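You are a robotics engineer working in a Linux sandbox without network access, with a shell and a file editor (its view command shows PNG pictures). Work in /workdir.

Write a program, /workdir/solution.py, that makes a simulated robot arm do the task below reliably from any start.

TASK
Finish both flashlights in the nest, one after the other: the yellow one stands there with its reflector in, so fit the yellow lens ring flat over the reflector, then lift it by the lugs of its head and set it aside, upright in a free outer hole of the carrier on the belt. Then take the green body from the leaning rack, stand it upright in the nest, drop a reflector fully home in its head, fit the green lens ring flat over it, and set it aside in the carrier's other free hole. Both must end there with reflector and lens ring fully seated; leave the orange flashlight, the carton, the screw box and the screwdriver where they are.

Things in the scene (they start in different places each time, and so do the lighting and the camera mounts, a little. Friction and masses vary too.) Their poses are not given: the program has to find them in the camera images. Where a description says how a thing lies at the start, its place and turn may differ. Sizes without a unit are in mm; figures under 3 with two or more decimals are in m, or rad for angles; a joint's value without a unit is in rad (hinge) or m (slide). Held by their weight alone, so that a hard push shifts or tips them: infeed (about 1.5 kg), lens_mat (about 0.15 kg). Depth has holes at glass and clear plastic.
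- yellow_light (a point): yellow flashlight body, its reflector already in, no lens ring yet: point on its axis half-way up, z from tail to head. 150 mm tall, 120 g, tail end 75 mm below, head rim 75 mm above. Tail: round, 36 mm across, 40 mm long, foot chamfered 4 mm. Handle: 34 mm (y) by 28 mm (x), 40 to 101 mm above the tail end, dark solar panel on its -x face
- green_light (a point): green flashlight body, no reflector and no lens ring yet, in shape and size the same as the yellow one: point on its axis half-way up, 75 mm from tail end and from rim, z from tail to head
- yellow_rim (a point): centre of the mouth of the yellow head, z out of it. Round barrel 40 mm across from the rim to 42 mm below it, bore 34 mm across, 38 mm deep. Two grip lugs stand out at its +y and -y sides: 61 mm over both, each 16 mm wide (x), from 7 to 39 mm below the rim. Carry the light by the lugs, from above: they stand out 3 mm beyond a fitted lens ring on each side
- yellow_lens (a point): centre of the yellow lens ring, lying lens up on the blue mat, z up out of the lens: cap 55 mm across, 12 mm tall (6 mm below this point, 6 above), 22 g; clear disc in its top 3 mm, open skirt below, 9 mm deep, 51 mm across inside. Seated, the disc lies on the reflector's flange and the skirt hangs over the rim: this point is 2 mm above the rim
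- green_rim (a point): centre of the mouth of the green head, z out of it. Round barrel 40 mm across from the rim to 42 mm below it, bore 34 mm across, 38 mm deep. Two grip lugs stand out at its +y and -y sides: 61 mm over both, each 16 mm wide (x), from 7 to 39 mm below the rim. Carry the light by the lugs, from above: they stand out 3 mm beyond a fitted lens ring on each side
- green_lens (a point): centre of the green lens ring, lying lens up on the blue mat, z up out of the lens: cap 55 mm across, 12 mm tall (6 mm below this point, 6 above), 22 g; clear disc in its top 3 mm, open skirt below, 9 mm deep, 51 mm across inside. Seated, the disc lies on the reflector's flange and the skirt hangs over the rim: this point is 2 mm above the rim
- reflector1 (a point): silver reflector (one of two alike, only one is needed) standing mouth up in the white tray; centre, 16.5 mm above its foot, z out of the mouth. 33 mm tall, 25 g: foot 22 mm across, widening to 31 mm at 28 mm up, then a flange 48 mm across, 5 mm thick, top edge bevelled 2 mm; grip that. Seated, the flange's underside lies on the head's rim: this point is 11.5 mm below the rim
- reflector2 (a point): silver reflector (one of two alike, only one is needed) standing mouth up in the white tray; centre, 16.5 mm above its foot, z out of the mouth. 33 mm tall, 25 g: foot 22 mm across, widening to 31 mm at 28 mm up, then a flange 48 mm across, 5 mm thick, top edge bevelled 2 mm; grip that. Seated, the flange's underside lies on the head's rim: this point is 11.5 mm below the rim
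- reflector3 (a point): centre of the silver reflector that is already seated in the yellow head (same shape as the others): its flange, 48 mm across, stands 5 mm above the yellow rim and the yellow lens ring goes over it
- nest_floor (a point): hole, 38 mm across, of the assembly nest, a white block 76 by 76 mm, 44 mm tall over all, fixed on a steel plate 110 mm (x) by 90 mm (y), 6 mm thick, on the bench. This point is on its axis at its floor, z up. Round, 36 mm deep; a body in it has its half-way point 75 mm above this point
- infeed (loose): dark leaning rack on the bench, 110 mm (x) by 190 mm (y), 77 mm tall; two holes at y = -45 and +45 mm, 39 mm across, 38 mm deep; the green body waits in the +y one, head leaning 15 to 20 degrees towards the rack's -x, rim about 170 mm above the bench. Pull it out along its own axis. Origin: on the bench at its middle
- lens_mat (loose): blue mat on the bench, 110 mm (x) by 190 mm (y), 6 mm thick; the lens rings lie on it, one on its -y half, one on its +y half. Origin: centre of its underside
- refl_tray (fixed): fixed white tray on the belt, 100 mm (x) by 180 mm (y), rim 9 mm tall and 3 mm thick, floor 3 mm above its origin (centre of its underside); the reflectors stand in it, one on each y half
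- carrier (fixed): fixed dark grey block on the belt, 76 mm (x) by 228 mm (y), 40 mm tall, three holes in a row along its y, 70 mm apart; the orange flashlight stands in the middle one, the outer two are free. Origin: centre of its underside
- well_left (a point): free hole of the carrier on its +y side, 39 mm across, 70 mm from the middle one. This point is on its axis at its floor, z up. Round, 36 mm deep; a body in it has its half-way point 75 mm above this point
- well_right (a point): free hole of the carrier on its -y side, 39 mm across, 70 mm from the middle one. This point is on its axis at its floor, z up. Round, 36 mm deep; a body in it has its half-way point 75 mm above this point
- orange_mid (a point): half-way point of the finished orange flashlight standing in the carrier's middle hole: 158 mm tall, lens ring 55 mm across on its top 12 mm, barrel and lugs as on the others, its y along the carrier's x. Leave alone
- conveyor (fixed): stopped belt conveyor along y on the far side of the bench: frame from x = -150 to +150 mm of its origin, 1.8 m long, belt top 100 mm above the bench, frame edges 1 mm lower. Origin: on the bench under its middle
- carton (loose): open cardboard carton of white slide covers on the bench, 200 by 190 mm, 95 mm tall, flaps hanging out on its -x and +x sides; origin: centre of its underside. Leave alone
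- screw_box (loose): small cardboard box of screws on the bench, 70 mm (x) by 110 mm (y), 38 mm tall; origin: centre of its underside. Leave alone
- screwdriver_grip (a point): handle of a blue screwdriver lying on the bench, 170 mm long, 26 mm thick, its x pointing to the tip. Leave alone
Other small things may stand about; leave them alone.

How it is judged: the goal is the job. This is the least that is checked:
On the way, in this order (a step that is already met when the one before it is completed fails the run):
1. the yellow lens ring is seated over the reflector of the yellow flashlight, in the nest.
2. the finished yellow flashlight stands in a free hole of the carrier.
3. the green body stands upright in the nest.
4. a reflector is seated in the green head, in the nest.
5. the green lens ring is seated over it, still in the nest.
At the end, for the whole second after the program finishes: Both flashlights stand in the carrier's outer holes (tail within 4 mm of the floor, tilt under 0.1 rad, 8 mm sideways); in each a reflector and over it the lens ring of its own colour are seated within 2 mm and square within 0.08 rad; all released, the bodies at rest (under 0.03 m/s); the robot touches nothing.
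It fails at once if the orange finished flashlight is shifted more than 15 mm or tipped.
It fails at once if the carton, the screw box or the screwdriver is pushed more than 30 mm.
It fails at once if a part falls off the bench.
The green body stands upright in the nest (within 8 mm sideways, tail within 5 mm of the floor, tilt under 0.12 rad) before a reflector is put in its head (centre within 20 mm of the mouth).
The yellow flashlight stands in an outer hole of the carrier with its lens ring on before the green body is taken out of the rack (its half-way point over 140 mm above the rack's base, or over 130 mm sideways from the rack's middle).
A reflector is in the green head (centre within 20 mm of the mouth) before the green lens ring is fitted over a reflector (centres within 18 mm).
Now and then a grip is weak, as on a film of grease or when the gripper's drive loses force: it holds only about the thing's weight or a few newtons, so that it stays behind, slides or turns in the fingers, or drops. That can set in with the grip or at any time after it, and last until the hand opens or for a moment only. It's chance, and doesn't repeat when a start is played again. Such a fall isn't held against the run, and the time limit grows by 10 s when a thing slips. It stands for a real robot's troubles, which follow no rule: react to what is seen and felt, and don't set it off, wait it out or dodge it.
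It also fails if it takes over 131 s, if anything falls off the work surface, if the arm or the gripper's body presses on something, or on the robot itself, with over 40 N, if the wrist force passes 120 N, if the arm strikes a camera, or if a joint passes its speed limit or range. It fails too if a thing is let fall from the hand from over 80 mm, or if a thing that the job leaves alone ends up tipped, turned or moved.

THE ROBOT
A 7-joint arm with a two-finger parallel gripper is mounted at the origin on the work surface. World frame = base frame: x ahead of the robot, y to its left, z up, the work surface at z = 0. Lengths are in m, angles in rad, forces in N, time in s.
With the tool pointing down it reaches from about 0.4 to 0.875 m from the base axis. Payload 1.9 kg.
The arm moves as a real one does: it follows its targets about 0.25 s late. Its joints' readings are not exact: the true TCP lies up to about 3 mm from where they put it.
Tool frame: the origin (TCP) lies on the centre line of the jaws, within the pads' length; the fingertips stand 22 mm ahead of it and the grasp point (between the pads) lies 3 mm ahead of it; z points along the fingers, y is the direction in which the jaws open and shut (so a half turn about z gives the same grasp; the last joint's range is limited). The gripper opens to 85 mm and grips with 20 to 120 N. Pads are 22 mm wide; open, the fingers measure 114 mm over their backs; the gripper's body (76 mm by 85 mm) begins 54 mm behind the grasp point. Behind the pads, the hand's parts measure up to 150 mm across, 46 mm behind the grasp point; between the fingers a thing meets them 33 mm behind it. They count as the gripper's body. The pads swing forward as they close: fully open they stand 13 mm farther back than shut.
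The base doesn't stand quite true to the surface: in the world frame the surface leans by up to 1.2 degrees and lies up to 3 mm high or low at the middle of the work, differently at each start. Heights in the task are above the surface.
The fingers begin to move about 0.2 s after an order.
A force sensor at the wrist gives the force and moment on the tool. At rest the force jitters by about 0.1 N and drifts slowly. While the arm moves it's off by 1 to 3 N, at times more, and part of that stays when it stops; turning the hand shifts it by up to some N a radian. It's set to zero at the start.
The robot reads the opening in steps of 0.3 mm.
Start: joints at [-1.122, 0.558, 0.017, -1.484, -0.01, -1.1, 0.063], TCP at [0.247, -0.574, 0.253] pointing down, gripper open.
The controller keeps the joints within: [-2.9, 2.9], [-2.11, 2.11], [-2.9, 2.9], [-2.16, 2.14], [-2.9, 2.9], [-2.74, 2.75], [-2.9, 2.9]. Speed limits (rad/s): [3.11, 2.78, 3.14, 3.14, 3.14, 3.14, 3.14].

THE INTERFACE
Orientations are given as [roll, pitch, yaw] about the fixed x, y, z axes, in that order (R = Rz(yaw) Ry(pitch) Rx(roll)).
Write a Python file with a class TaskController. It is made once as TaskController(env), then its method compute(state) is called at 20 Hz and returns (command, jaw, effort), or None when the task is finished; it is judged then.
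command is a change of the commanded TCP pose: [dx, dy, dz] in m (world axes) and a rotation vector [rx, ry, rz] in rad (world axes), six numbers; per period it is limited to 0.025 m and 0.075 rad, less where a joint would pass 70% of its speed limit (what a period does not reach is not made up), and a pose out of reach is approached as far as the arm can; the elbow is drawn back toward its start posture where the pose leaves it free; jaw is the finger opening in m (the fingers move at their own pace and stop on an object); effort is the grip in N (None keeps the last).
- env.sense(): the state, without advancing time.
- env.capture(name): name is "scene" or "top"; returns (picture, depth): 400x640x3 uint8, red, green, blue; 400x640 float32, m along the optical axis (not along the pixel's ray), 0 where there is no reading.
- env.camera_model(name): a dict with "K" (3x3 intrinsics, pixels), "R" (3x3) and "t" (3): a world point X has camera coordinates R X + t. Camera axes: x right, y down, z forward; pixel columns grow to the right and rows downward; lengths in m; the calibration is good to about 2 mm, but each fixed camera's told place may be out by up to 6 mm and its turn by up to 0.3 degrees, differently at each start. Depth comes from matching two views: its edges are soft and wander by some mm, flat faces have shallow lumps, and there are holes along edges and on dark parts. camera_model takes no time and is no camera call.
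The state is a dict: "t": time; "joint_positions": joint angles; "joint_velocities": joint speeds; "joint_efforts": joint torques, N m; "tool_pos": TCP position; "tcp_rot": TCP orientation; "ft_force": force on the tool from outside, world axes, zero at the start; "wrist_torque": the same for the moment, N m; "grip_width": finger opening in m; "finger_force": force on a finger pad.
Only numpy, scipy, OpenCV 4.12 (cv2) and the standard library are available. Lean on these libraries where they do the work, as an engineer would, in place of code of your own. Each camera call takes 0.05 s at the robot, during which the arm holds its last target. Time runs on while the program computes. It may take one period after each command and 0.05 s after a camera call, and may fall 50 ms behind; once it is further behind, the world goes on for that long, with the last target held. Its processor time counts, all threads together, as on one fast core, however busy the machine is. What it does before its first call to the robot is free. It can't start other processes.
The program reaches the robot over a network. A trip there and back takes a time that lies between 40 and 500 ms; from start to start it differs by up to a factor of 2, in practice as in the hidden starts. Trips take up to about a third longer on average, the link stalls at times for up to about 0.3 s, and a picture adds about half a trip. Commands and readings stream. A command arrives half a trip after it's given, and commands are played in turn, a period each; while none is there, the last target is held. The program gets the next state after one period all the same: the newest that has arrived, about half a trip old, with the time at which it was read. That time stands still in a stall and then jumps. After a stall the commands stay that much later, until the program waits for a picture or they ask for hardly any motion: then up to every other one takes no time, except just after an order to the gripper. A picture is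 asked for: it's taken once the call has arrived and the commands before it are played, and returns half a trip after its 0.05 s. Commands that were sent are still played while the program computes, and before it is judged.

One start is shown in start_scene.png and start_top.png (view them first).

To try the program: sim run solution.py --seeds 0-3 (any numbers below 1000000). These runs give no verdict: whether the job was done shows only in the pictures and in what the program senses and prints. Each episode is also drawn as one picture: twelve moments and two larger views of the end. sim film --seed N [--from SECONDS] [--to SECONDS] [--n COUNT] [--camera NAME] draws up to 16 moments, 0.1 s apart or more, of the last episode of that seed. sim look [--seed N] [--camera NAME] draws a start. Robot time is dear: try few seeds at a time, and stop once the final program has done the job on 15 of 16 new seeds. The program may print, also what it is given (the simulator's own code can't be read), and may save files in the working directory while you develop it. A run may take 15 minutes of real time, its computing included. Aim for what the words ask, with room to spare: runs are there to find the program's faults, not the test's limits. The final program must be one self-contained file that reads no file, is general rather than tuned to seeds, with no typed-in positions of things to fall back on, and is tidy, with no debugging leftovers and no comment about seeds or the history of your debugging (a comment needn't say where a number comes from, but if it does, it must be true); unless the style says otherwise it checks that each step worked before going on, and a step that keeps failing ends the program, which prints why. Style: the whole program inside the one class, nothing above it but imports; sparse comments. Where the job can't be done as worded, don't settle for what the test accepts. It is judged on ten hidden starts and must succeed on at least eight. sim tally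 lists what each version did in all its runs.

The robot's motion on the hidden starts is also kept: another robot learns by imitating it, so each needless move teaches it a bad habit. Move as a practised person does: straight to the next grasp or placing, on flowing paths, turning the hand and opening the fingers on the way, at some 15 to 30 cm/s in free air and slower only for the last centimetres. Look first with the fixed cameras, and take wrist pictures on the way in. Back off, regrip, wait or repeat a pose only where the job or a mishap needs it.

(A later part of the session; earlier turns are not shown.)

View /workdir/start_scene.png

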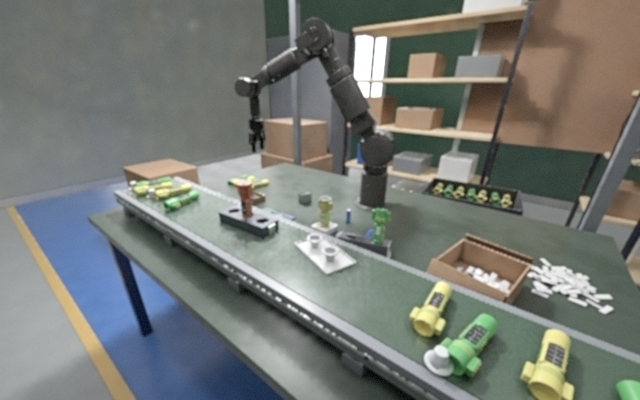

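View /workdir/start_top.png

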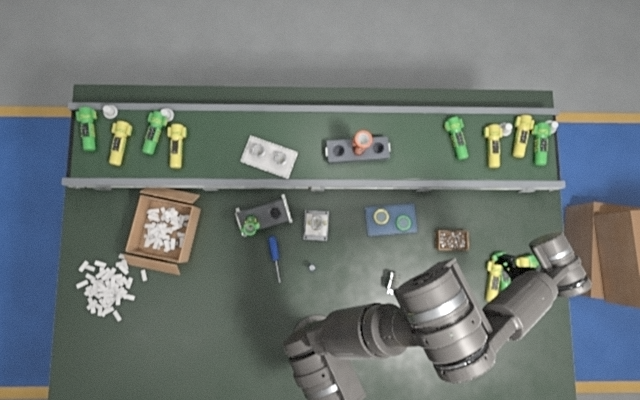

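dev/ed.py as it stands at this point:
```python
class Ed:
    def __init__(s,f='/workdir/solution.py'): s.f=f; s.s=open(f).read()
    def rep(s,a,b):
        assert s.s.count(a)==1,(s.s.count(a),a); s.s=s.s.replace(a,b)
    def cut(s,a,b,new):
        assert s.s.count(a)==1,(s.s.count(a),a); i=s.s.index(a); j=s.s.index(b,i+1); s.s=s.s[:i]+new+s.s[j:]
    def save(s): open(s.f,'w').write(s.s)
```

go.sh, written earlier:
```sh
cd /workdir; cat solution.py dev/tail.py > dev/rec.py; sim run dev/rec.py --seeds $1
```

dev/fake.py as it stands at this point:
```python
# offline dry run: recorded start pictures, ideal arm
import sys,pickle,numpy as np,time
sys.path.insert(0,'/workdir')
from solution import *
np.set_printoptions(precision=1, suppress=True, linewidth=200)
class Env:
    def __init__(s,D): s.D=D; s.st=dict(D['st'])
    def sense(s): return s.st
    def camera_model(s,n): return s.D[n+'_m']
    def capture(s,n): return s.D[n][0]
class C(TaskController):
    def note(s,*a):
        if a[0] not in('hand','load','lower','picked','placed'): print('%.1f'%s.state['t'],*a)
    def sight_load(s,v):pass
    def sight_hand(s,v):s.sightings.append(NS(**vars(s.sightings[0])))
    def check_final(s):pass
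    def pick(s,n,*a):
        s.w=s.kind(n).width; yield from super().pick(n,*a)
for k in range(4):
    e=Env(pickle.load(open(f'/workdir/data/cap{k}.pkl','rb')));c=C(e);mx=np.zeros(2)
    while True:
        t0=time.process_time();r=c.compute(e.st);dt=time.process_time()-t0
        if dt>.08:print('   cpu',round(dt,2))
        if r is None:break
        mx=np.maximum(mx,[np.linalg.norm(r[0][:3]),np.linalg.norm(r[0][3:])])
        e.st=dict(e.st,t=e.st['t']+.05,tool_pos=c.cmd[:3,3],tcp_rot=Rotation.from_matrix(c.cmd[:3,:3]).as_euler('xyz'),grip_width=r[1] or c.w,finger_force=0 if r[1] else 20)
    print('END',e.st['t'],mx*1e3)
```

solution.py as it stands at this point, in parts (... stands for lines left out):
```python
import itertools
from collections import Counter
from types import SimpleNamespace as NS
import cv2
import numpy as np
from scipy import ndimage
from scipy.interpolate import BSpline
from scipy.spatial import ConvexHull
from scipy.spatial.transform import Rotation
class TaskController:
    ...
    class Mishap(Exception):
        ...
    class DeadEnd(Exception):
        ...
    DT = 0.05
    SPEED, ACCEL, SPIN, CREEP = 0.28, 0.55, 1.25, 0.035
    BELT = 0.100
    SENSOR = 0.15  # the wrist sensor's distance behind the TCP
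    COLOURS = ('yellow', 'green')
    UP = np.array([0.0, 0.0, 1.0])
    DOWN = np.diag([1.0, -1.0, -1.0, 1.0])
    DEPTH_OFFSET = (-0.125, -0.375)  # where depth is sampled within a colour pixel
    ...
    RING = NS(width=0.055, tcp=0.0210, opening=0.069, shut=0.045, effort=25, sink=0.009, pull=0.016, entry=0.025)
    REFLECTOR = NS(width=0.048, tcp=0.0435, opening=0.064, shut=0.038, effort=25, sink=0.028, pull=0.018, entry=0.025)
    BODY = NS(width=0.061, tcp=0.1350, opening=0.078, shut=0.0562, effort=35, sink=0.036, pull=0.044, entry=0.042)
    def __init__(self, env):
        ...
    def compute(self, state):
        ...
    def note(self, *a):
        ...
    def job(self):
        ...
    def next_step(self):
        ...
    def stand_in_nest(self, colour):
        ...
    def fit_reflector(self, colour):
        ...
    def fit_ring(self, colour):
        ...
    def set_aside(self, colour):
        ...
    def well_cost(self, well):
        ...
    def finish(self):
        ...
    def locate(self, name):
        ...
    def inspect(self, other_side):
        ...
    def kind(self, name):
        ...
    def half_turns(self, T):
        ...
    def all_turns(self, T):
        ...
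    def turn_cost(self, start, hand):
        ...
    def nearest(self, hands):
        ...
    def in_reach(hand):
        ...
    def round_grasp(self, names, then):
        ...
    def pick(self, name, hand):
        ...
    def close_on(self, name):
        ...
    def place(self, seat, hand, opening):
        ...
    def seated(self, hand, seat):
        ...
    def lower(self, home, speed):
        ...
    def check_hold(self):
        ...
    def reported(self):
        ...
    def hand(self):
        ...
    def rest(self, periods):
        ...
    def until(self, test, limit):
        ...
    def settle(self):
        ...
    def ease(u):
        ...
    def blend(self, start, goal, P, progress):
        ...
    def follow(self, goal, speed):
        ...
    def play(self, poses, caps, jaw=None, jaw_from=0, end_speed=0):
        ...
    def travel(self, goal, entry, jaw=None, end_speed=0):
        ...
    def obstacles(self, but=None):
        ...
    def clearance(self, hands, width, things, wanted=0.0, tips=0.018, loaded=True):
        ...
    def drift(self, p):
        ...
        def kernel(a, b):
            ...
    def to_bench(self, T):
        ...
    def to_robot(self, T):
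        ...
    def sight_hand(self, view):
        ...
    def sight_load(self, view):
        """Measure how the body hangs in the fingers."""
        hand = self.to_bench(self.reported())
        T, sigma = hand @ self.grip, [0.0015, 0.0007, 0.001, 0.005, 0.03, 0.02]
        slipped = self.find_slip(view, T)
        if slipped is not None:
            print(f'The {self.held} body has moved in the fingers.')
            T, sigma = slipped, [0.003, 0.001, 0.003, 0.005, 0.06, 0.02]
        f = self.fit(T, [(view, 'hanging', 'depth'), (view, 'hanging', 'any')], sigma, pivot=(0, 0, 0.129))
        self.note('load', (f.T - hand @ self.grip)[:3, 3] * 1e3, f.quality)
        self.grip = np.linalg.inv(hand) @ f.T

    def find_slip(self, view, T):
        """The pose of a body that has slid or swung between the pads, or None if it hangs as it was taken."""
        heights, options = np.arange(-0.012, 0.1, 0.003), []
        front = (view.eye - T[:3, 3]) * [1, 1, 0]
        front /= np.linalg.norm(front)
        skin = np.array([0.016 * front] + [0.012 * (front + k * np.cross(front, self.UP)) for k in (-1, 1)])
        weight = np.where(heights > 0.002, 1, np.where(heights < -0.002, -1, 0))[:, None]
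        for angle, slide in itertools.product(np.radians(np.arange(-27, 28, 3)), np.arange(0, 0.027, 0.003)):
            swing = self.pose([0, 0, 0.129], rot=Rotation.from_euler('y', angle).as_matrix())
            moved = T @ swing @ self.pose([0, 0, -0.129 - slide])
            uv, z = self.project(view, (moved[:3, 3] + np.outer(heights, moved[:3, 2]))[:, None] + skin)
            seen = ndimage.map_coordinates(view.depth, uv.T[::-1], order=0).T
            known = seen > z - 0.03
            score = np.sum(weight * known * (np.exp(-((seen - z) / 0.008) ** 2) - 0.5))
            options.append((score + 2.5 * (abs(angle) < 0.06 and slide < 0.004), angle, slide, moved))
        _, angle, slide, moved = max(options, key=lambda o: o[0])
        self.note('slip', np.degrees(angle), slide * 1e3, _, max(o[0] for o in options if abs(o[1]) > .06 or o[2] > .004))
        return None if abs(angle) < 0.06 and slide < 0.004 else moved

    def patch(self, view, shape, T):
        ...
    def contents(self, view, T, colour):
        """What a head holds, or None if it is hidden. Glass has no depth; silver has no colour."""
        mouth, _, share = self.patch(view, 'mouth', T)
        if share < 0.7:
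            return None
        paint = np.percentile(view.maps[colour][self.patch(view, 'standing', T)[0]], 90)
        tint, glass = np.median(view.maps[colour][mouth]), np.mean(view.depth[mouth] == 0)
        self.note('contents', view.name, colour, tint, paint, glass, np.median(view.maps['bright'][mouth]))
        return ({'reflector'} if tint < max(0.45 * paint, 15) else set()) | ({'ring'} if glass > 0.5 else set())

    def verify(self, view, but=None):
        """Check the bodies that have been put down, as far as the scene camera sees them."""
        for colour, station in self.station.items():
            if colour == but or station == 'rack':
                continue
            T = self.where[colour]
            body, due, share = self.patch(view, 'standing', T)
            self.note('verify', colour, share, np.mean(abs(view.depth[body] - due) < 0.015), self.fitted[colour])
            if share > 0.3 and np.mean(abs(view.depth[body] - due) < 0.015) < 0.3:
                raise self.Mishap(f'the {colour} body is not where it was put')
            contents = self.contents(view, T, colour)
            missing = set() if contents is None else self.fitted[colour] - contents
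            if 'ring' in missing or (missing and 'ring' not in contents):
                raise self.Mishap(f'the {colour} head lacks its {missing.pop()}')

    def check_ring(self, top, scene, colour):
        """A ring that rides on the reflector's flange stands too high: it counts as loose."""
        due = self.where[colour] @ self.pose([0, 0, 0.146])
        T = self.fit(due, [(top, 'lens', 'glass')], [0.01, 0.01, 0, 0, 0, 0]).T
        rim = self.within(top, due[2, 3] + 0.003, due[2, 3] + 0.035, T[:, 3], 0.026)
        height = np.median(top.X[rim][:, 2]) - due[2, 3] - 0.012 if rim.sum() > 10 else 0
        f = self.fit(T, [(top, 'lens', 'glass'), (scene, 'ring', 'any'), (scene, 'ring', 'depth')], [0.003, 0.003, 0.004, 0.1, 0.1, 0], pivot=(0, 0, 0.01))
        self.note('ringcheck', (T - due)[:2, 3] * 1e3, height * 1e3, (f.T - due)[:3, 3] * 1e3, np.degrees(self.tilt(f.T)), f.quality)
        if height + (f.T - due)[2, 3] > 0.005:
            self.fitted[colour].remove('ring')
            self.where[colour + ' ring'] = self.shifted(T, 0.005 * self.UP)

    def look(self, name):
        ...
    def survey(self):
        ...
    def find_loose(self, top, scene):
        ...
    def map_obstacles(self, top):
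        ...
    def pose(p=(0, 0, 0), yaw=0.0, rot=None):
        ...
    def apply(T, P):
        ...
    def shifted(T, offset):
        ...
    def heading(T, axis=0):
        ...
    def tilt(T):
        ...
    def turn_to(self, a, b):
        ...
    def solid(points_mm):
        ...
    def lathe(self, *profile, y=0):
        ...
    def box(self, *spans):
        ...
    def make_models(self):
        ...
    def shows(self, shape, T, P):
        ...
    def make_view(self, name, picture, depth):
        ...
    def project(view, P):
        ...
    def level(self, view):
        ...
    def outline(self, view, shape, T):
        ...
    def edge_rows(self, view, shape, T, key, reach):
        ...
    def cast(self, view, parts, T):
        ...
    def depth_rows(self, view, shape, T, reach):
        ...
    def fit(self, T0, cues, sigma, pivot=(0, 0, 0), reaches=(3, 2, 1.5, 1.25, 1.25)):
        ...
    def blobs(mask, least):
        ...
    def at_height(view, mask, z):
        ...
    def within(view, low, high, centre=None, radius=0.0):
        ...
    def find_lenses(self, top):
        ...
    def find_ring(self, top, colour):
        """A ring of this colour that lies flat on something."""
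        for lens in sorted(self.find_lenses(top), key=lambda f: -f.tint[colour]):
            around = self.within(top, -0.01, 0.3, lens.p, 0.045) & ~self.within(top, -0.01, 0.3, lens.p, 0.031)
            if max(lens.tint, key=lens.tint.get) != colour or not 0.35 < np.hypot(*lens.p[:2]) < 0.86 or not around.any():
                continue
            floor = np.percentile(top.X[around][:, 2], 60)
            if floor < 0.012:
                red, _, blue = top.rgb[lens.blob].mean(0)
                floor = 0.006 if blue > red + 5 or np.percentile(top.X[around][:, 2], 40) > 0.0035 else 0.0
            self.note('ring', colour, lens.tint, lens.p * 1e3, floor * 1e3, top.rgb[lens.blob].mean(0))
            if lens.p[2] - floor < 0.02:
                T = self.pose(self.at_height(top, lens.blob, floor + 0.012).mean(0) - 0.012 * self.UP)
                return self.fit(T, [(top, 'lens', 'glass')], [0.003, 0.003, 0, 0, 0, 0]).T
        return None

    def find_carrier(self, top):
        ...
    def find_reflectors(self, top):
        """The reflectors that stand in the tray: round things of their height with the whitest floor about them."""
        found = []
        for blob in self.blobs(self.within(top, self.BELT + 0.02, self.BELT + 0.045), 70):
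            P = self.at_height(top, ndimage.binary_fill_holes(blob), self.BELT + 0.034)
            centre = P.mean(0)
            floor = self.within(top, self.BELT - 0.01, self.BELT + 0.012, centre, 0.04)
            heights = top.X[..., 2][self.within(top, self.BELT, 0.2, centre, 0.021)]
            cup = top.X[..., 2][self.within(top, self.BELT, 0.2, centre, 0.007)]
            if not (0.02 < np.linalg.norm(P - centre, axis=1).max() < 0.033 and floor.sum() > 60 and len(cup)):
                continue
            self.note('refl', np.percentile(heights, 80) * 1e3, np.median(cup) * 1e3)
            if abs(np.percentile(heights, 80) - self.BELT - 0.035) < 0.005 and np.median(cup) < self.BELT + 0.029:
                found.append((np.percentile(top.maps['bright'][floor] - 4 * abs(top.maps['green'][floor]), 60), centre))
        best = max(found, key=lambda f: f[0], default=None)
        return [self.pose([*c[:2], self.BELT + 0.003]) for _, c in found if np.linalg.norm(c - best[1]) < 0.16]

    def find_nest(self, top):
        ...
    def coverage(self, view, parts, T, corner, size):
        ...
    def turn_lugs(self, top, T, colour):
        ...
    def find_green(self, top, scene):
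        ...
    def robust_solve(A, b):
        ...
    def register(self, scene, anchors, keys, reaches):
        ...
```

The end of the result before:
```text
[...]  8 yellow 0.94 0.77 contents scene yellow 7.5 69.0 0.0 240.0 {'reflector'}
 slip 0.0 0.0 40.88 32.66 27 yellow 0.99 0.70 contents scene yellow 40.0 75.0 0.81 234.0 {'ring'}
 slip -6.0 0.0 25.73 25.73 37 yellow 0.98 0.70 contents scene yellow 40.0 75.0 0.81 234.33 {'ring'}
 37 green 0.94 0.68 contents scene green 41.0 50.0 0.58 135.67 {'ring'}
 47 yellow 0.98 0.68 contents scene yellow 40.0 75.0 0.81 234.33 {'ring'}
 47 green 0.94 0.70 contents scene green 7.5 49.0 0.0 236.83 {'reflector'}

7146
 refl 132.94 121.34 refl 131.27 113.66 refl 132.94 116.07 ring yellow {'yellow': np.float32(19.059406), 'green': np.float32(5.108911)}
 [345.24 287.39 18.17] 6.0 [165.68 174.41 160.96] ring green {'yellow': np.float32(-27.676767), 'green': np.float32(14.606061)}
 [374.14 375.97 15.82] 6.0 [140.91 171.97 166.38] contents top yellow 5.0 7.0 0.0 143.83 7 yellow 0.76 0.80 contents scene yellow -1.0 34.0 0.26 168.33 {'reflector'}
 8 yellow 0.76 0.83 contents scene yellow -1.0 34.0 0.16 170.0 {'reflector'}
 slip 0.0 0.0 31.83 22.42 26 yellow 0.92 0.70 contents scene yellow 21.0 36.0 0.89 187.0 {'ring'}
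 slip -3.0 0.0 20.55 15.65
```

```bash
cd /workdir/dev; python3 - <<'E'
from ed import Ed
e=Ed()
e.rep("self.BELT - 0.035) < 0.005 and np.median(cup) < self.BELT + 0.029","self.BELT - 0.031) < 0.005 and np.median(cup) < self.BELT + 0.022")
e.rep("            self.note('refl', np.percentile(heights, 80) * 1e3, np.median(cup) * 1e3)\n","")
e.rep("            self.note('ring', colour, lens.tint, lens.p * 1e3, floor * 1e3, top.rgb[lens.blob].mean(0))\n","")
e.rep("        self.note('contents', view.name, colour, tint, paint, glass, np.median(view.maps['bright'][mouth]))\n","        self.note('contents', view.name, colour, tint, paint, glass)\n")
e.cut("            missing = set() if","    def check_ring","""            part = 'ring' if 'ring' in self.fitted[colour] else 'reflector'
            if contents is not None and part in self.fitted[colour] - contents:
                raise self.Mishap(f'the {colour} head lacks its {part}')

""")
e.rep("            self.note('verify', colour, share, np.mean(abs(view.depth[body] - due) < 0.015), self.fitted[colour])\n","")
e.cut("        T, sigma = hand @ self.grip, [0.0015","    def find_slip",'''        taken, cues = hand @ self.grip, [(view, 'hanging', 'depth'), (view, 'hanging', 'any')]
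        T = self.fit(taken, cues, [0.0015, 0.0007, 0.001, 0.005, 0.03, 0.02], pivot=(0, 0, 0.129)).T
        slipped = self.find_slip(view, taken)
        if slipped is not None:
            slipped = self.fit(slipped, cues, [0.002, 0.001, 0.003, 0.005, 0.1, 0.02], pivot=(0, 0, 0.129)).T
            if np.linalg.norm((slipped - T)[:3, 3]) > 0.004:
                print(f'The {self.held} body has moved in the fingers.')
                T = slipped
        self.note('load', (T - taken)[:3, 3] * 1e3)
        self.grip = np.linalg.inv(hand) @ T

''')
e.rep("        self.note('slip', np.degrees(angle), slide * 1e3, _, max(o[0] for o in options if abs(o[1]) > .06 or o[2] > .004))\n","")
e.save()
s=open('fake.py').read().replace("def check_final(s):pass","def verify(s,*a,**k):pass").replace("grip_width=r[1] or c.w,finger_force=0 if r[1] else 20","grip_width=max(r[1],c.w),finger_force=20,wrist_torque=np.zeros(3)");open('fake.py','w').write(s)
E
cd ..;  OMP_NUM_THREADS=1 python3 dev/fake.py 2>&1| grep -v -E "survey|route|room"; bash dev/go.sh 2-5 2>&1 | grep -v -E "route|room|hand|contents|survey|placed.*True"
```

```text
0.0 green [ 354.3 -217.3  170. ] 19.662365223503354 [0.8 0.3 0.5 0.8 0.9]
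   cpu 1.06
   cpu 0.09
Both flashlights stand finished in the carrier.
END 46.4499999999995 [14.3 65. ]
0.0 green [ 329.4 -294.9  167.9] 18.662011303560053 [0.5 0.2 0.4 0.6 0.9]
   cpu 0.64
   cpu 0.15
   cpu 0.08
Both flashlights stand finished in the carrier.
END 47.049999999999464 [14.4 64.2]
0.0 green [ 413.8 -323.   168.5] 18.978416486088552 [0.9 0.3 0.5 0.7 0.9]
   cpu 0.85
Both flashlights stand finished in the carrier.
END 47.14999999999946 [14.4 65. ]
0.0 green [ 295.  -299.9  166.6] 18.953996333625344 [0.7 0.2 0.5 0.3 0.8]
   cpu 2.38
Both flashlights stand finished in the carrier.
END 45.649999999999544 [14.4 63.8]
seed 2: ran (62.99 s, 1.55 s of it while the program computed)
  peaks (forces smoothed over 0.04 s; joint_speed as a share of its limit): {'wrist_N': 33.73, 'joint_speed': 0.39}
  printed:
    0.0 green [ 354.3 -217.5  169.6] 19.59 [82 25 45 75 81]
    9.4 picked yellow ring 54.07 25.02
    14.3 lower [-0.2 -0.2 -0. ] [ 0. -0.  0.] give [0. 0. 0.] F [-0.   0.1 -0. ] at [-0.  -0.3  1.3] None
    16.6 picked yellow 60.52 34.95
    20.2 load [13 30 13]
    23.0 lower [-0.  -0.5 -0. ] [0.2 0.  0. ] give [0. 0. 0.] F [-0.  -0.1  0.1] at [ 0.  -0.3  1.3] None
    28.3 picked green 60.52 34.6
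    32.1 load [-2.   1.3  0.3]
    34.8 lower [ 0.9 -0.4 -0. ] [0.7 1.2 0. ] give [-0.9 -1.3 -0. ] F [-1.6  1.9  0.7] at [-0.6 -1.6  1.3] None
    38.6 picked reflector 1 46.0 25.01
    42.6 lower [0.  0.1 0. ] [ 0. -0.  0.] give [0. 0. 0.] F [-0.1  0.   0. ] at [ 0.  -0.5  1.3] None
    46.7 picked green ring 53.53 26.22
    50.5 lower [0.  0.1 0. ] [ 0. -0. -0.] give [0. 0. 0.] F [-0.2  0.1 -0.1] at [ 0.  -1.1  1.3] None
    52.8 picked green 60.52 37.03
    56.6 load [ 0.2 -1.4  0.1]
    59.5 lower [-0.1  0.1  0. ] [-0.6 -0.1 -0. ] give [0. 0. 0.] F [ 0.1 -0.2 -0.2] at [ 0.  -0.3  1.2] None
    Both flashlights stand finished in the carrier.
    key 4299
seed 3: ran (64.51 s, 1.33 s of it while the program computed)
  peaks (forces smoothed over 0.04 s; joint_speed as a share of its limit): {'wrist_N': 44.16, 'joint_speed': 0.38}
  printed:
    0.0 green [ 414.  -322.9  168.8] 19.09 [86 30 48 76 89]
    9.1 picked yellow ring 54.34 25.48
    14.5 lower [ 1.1 -1.4  0. ] [-0. -0.  0.] give [0. 0. 0.] F [ 0.   0.1 -0.1] at [-0.1 -0.3  1.2] None
    17.0 picked yellow 60.52 33.83
    20.7 load [-0.4 -0.4  0.2]
    23.5 lower [-0.3 -0.4 -0. ] [-0.1  0.1 -0. ] give [0. 0. 0.] F [-0.  -0.4 -0.3] at [-0.  -0.3  1.3] None
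    28.2 picked green 60.52 36.04
    31.6 load [ 1.9  0.3 -0.3]
    34.4 lower [-0.   0.3  0. ] [ 0.  -0.7 -0. ] give [0. 0. 0.] F [0.2 0.1 0. ] at [-0.1 -0.3  1.3] None
    38.6 picked reflector 2 46.0 24.05
    43.0 lower [0.  0.1 0. ] [-0. -0.  0.] give [0. 0. 0.] F [-0.1  0.2 -0.1] at [-0.1 -0.5  1.2] None
    47.4 picked green ring 54.07 25.19
    51.7 lower [0.  0.1 0. ] [ 0. -0. -0.] give [0. 0. 0.] F [-0.1 -0.1 -0.2] at [-0.1 -0.4  1.1] None
    54.0 picked green 60.52 34.21
    58.0 load [-0.3 -2.9  0.5]
    60.9 lower [-0.2 -0.7 -0. ] [-0.8  0.1 -0. ] give [0. 0. 0.] F [-1.1 -1.4  0.7] at [-0.1 -0.3  1.2] None
    Both flashlights stand finished in the carrier.
    key 7339
seed 4: ran (62.18 s, 1.0 s of it while the program computed)
  peaks (forces smoothed over 0.04 s; joint_speed as a share of its limit): {'wrist_N': 47.7, 'joint_speed': 0.51}
  printed:
    0.0 green [ 391.5 -129.4  167.8] 19.15 [58 25 36 14 68]
    8.8 picked yellow ring 54.61 22.56
    13.8 lower [ 0.5 -0.7 -0. ] [-0.  0. -0.] give [0. 0. 0.] F [-0.1  0.1 -0.1] at [ 0.  -0.3  1.1] None
    16.0 picked yellow 60.52 36.91
    19.4 load [ 0.3 -1.3 -0.2]
    22.3 lower [ 0.2 -0.1 -0. ] [-0.6 -0.1  0. ] give [ 1.9 -0.3 -0. ] F [4.1 0.6 0.9] at [ 1.1 -0.5  1.2] None
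    26.6 picked green 60.79 35.6
    29.7 load [20 15 17]
    32.4 lower [ 0.   0.1 -0. ] [ 0.  -0.1 -0. ] give [-2.  -2.4  0. ] F [-2.5 -4.3  1.4] at [-1.5 -1.5  1.3] None
    The grip on the reflector 1 feels weak: gripping again.
    37.2 picked reflector 1 46.0 24.81
    41.2 lower [-0.1  0.1  0. ] [-0.  0. -0.] give [0. 0. 0.] F [ 0.1 -0.2  0. ] at [ 0.  -0.3  1.1] None
    45.2 picked green ring 54.07 22.79
    49.3 lower [-0.1  0.   0. ] [-0.  0. -0.] give [0. 0. 0.] F [ 0.1 -0.1  0. ] at [ 0.  -0.4  1.2] None
    51.5 picked green 60.79 35.06
    55.4 load [ 0.1 -1.8  0.1]
    58.5 lower [ 0.1 -0.3 -0. ] [-0.6 -0.1  0. ] give [ 2.2 -0.8 -0. ] F [ 3.5 -0.   0.9] at [ 1.4 -0.8  1.3] None
    Both flashlights stand finished in the carrier.
    key 7146
seed 5: ran (64.8 s, 1.42 s of it while the program computed)
  peaks (forces smoothed over 0.04 s; joint_speed as a share of its limit): {'wrist_N': 37.21, 'joint_speed': 0.56}
  printed:
    0.0 green [360.  354.4 165.9] 18.7 [55 22 59 51 92]
    7.3 picked yellow ring 53.8 24.97
    12.8 lower [-0.9  0.   0. ] [-0.  0. -0.] give [0. 0. 0.] F [ 0.1  0.1 -0.1] at [ 0.1 -0.3  1.1] None
    15.0 picked yellow 60.52 34.29
    The yellow body has moved in the fingers.
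    19.5 load [ 0.2  7.8 -0.7]
    22.3 lower [0.4 0.8 0. ] [ 3.4 -0.1 -0. ] give [0. 0. 0.] F [2.1 0.1 0.5] at [ 0.  -0.4  1.2] None
    28.1 picked green 60.79 35.2
    31.8 load [ 0.5 -0.3 -0.2]
    34.6 lower [ 0.2 -0.1 -0. ] [-0.  -0.1 -0. ] give [0.4 1.3 0. ] F [0.9 4.7 1.2] at [0.3 0.4 1.1] None
    38.7 picked reflector 1 46.0 25.37
    43.0 lower [0.  0.1 0. ] [-0.  0. -0.] give [0. 0. 0.] F [ 0.   0.1 -0.2] at [ 0.  -0.4  1.2] None
    46.9 picked green ring 54.07 21.96
    50.6 lower [0.  0.1 0. ] [-0. -0. -0.] give [0. 0. 0.] F [-0.   0.1 -0.3] at [ 0.  -0.4  1.1] None
    53.0 picked green 60.52 36.24
    57.4 load [0.2 4.3 0.1]
    61.1 lower [-0.  -0.3 -0. ] [ 1.8 -0.  -0. ] give [ 1.3 -4.  -0.1] F [ 0.1 -0.2  0.3] at [ 1.4 -4.4  1.1] None
    Both flashlights stand finished in the carrier.
    key 2034
seed 2 drawn, picture: /workdir/pics/film_15_2.png
seed 3 drawn, picture: /workdir/pics/film_15_3.png
seed 4 drawn, picture: /workdir/pics/film_15_4.png
seed 5 drawn, picture: /workdir/pics/film_15_5.png
4 run
```

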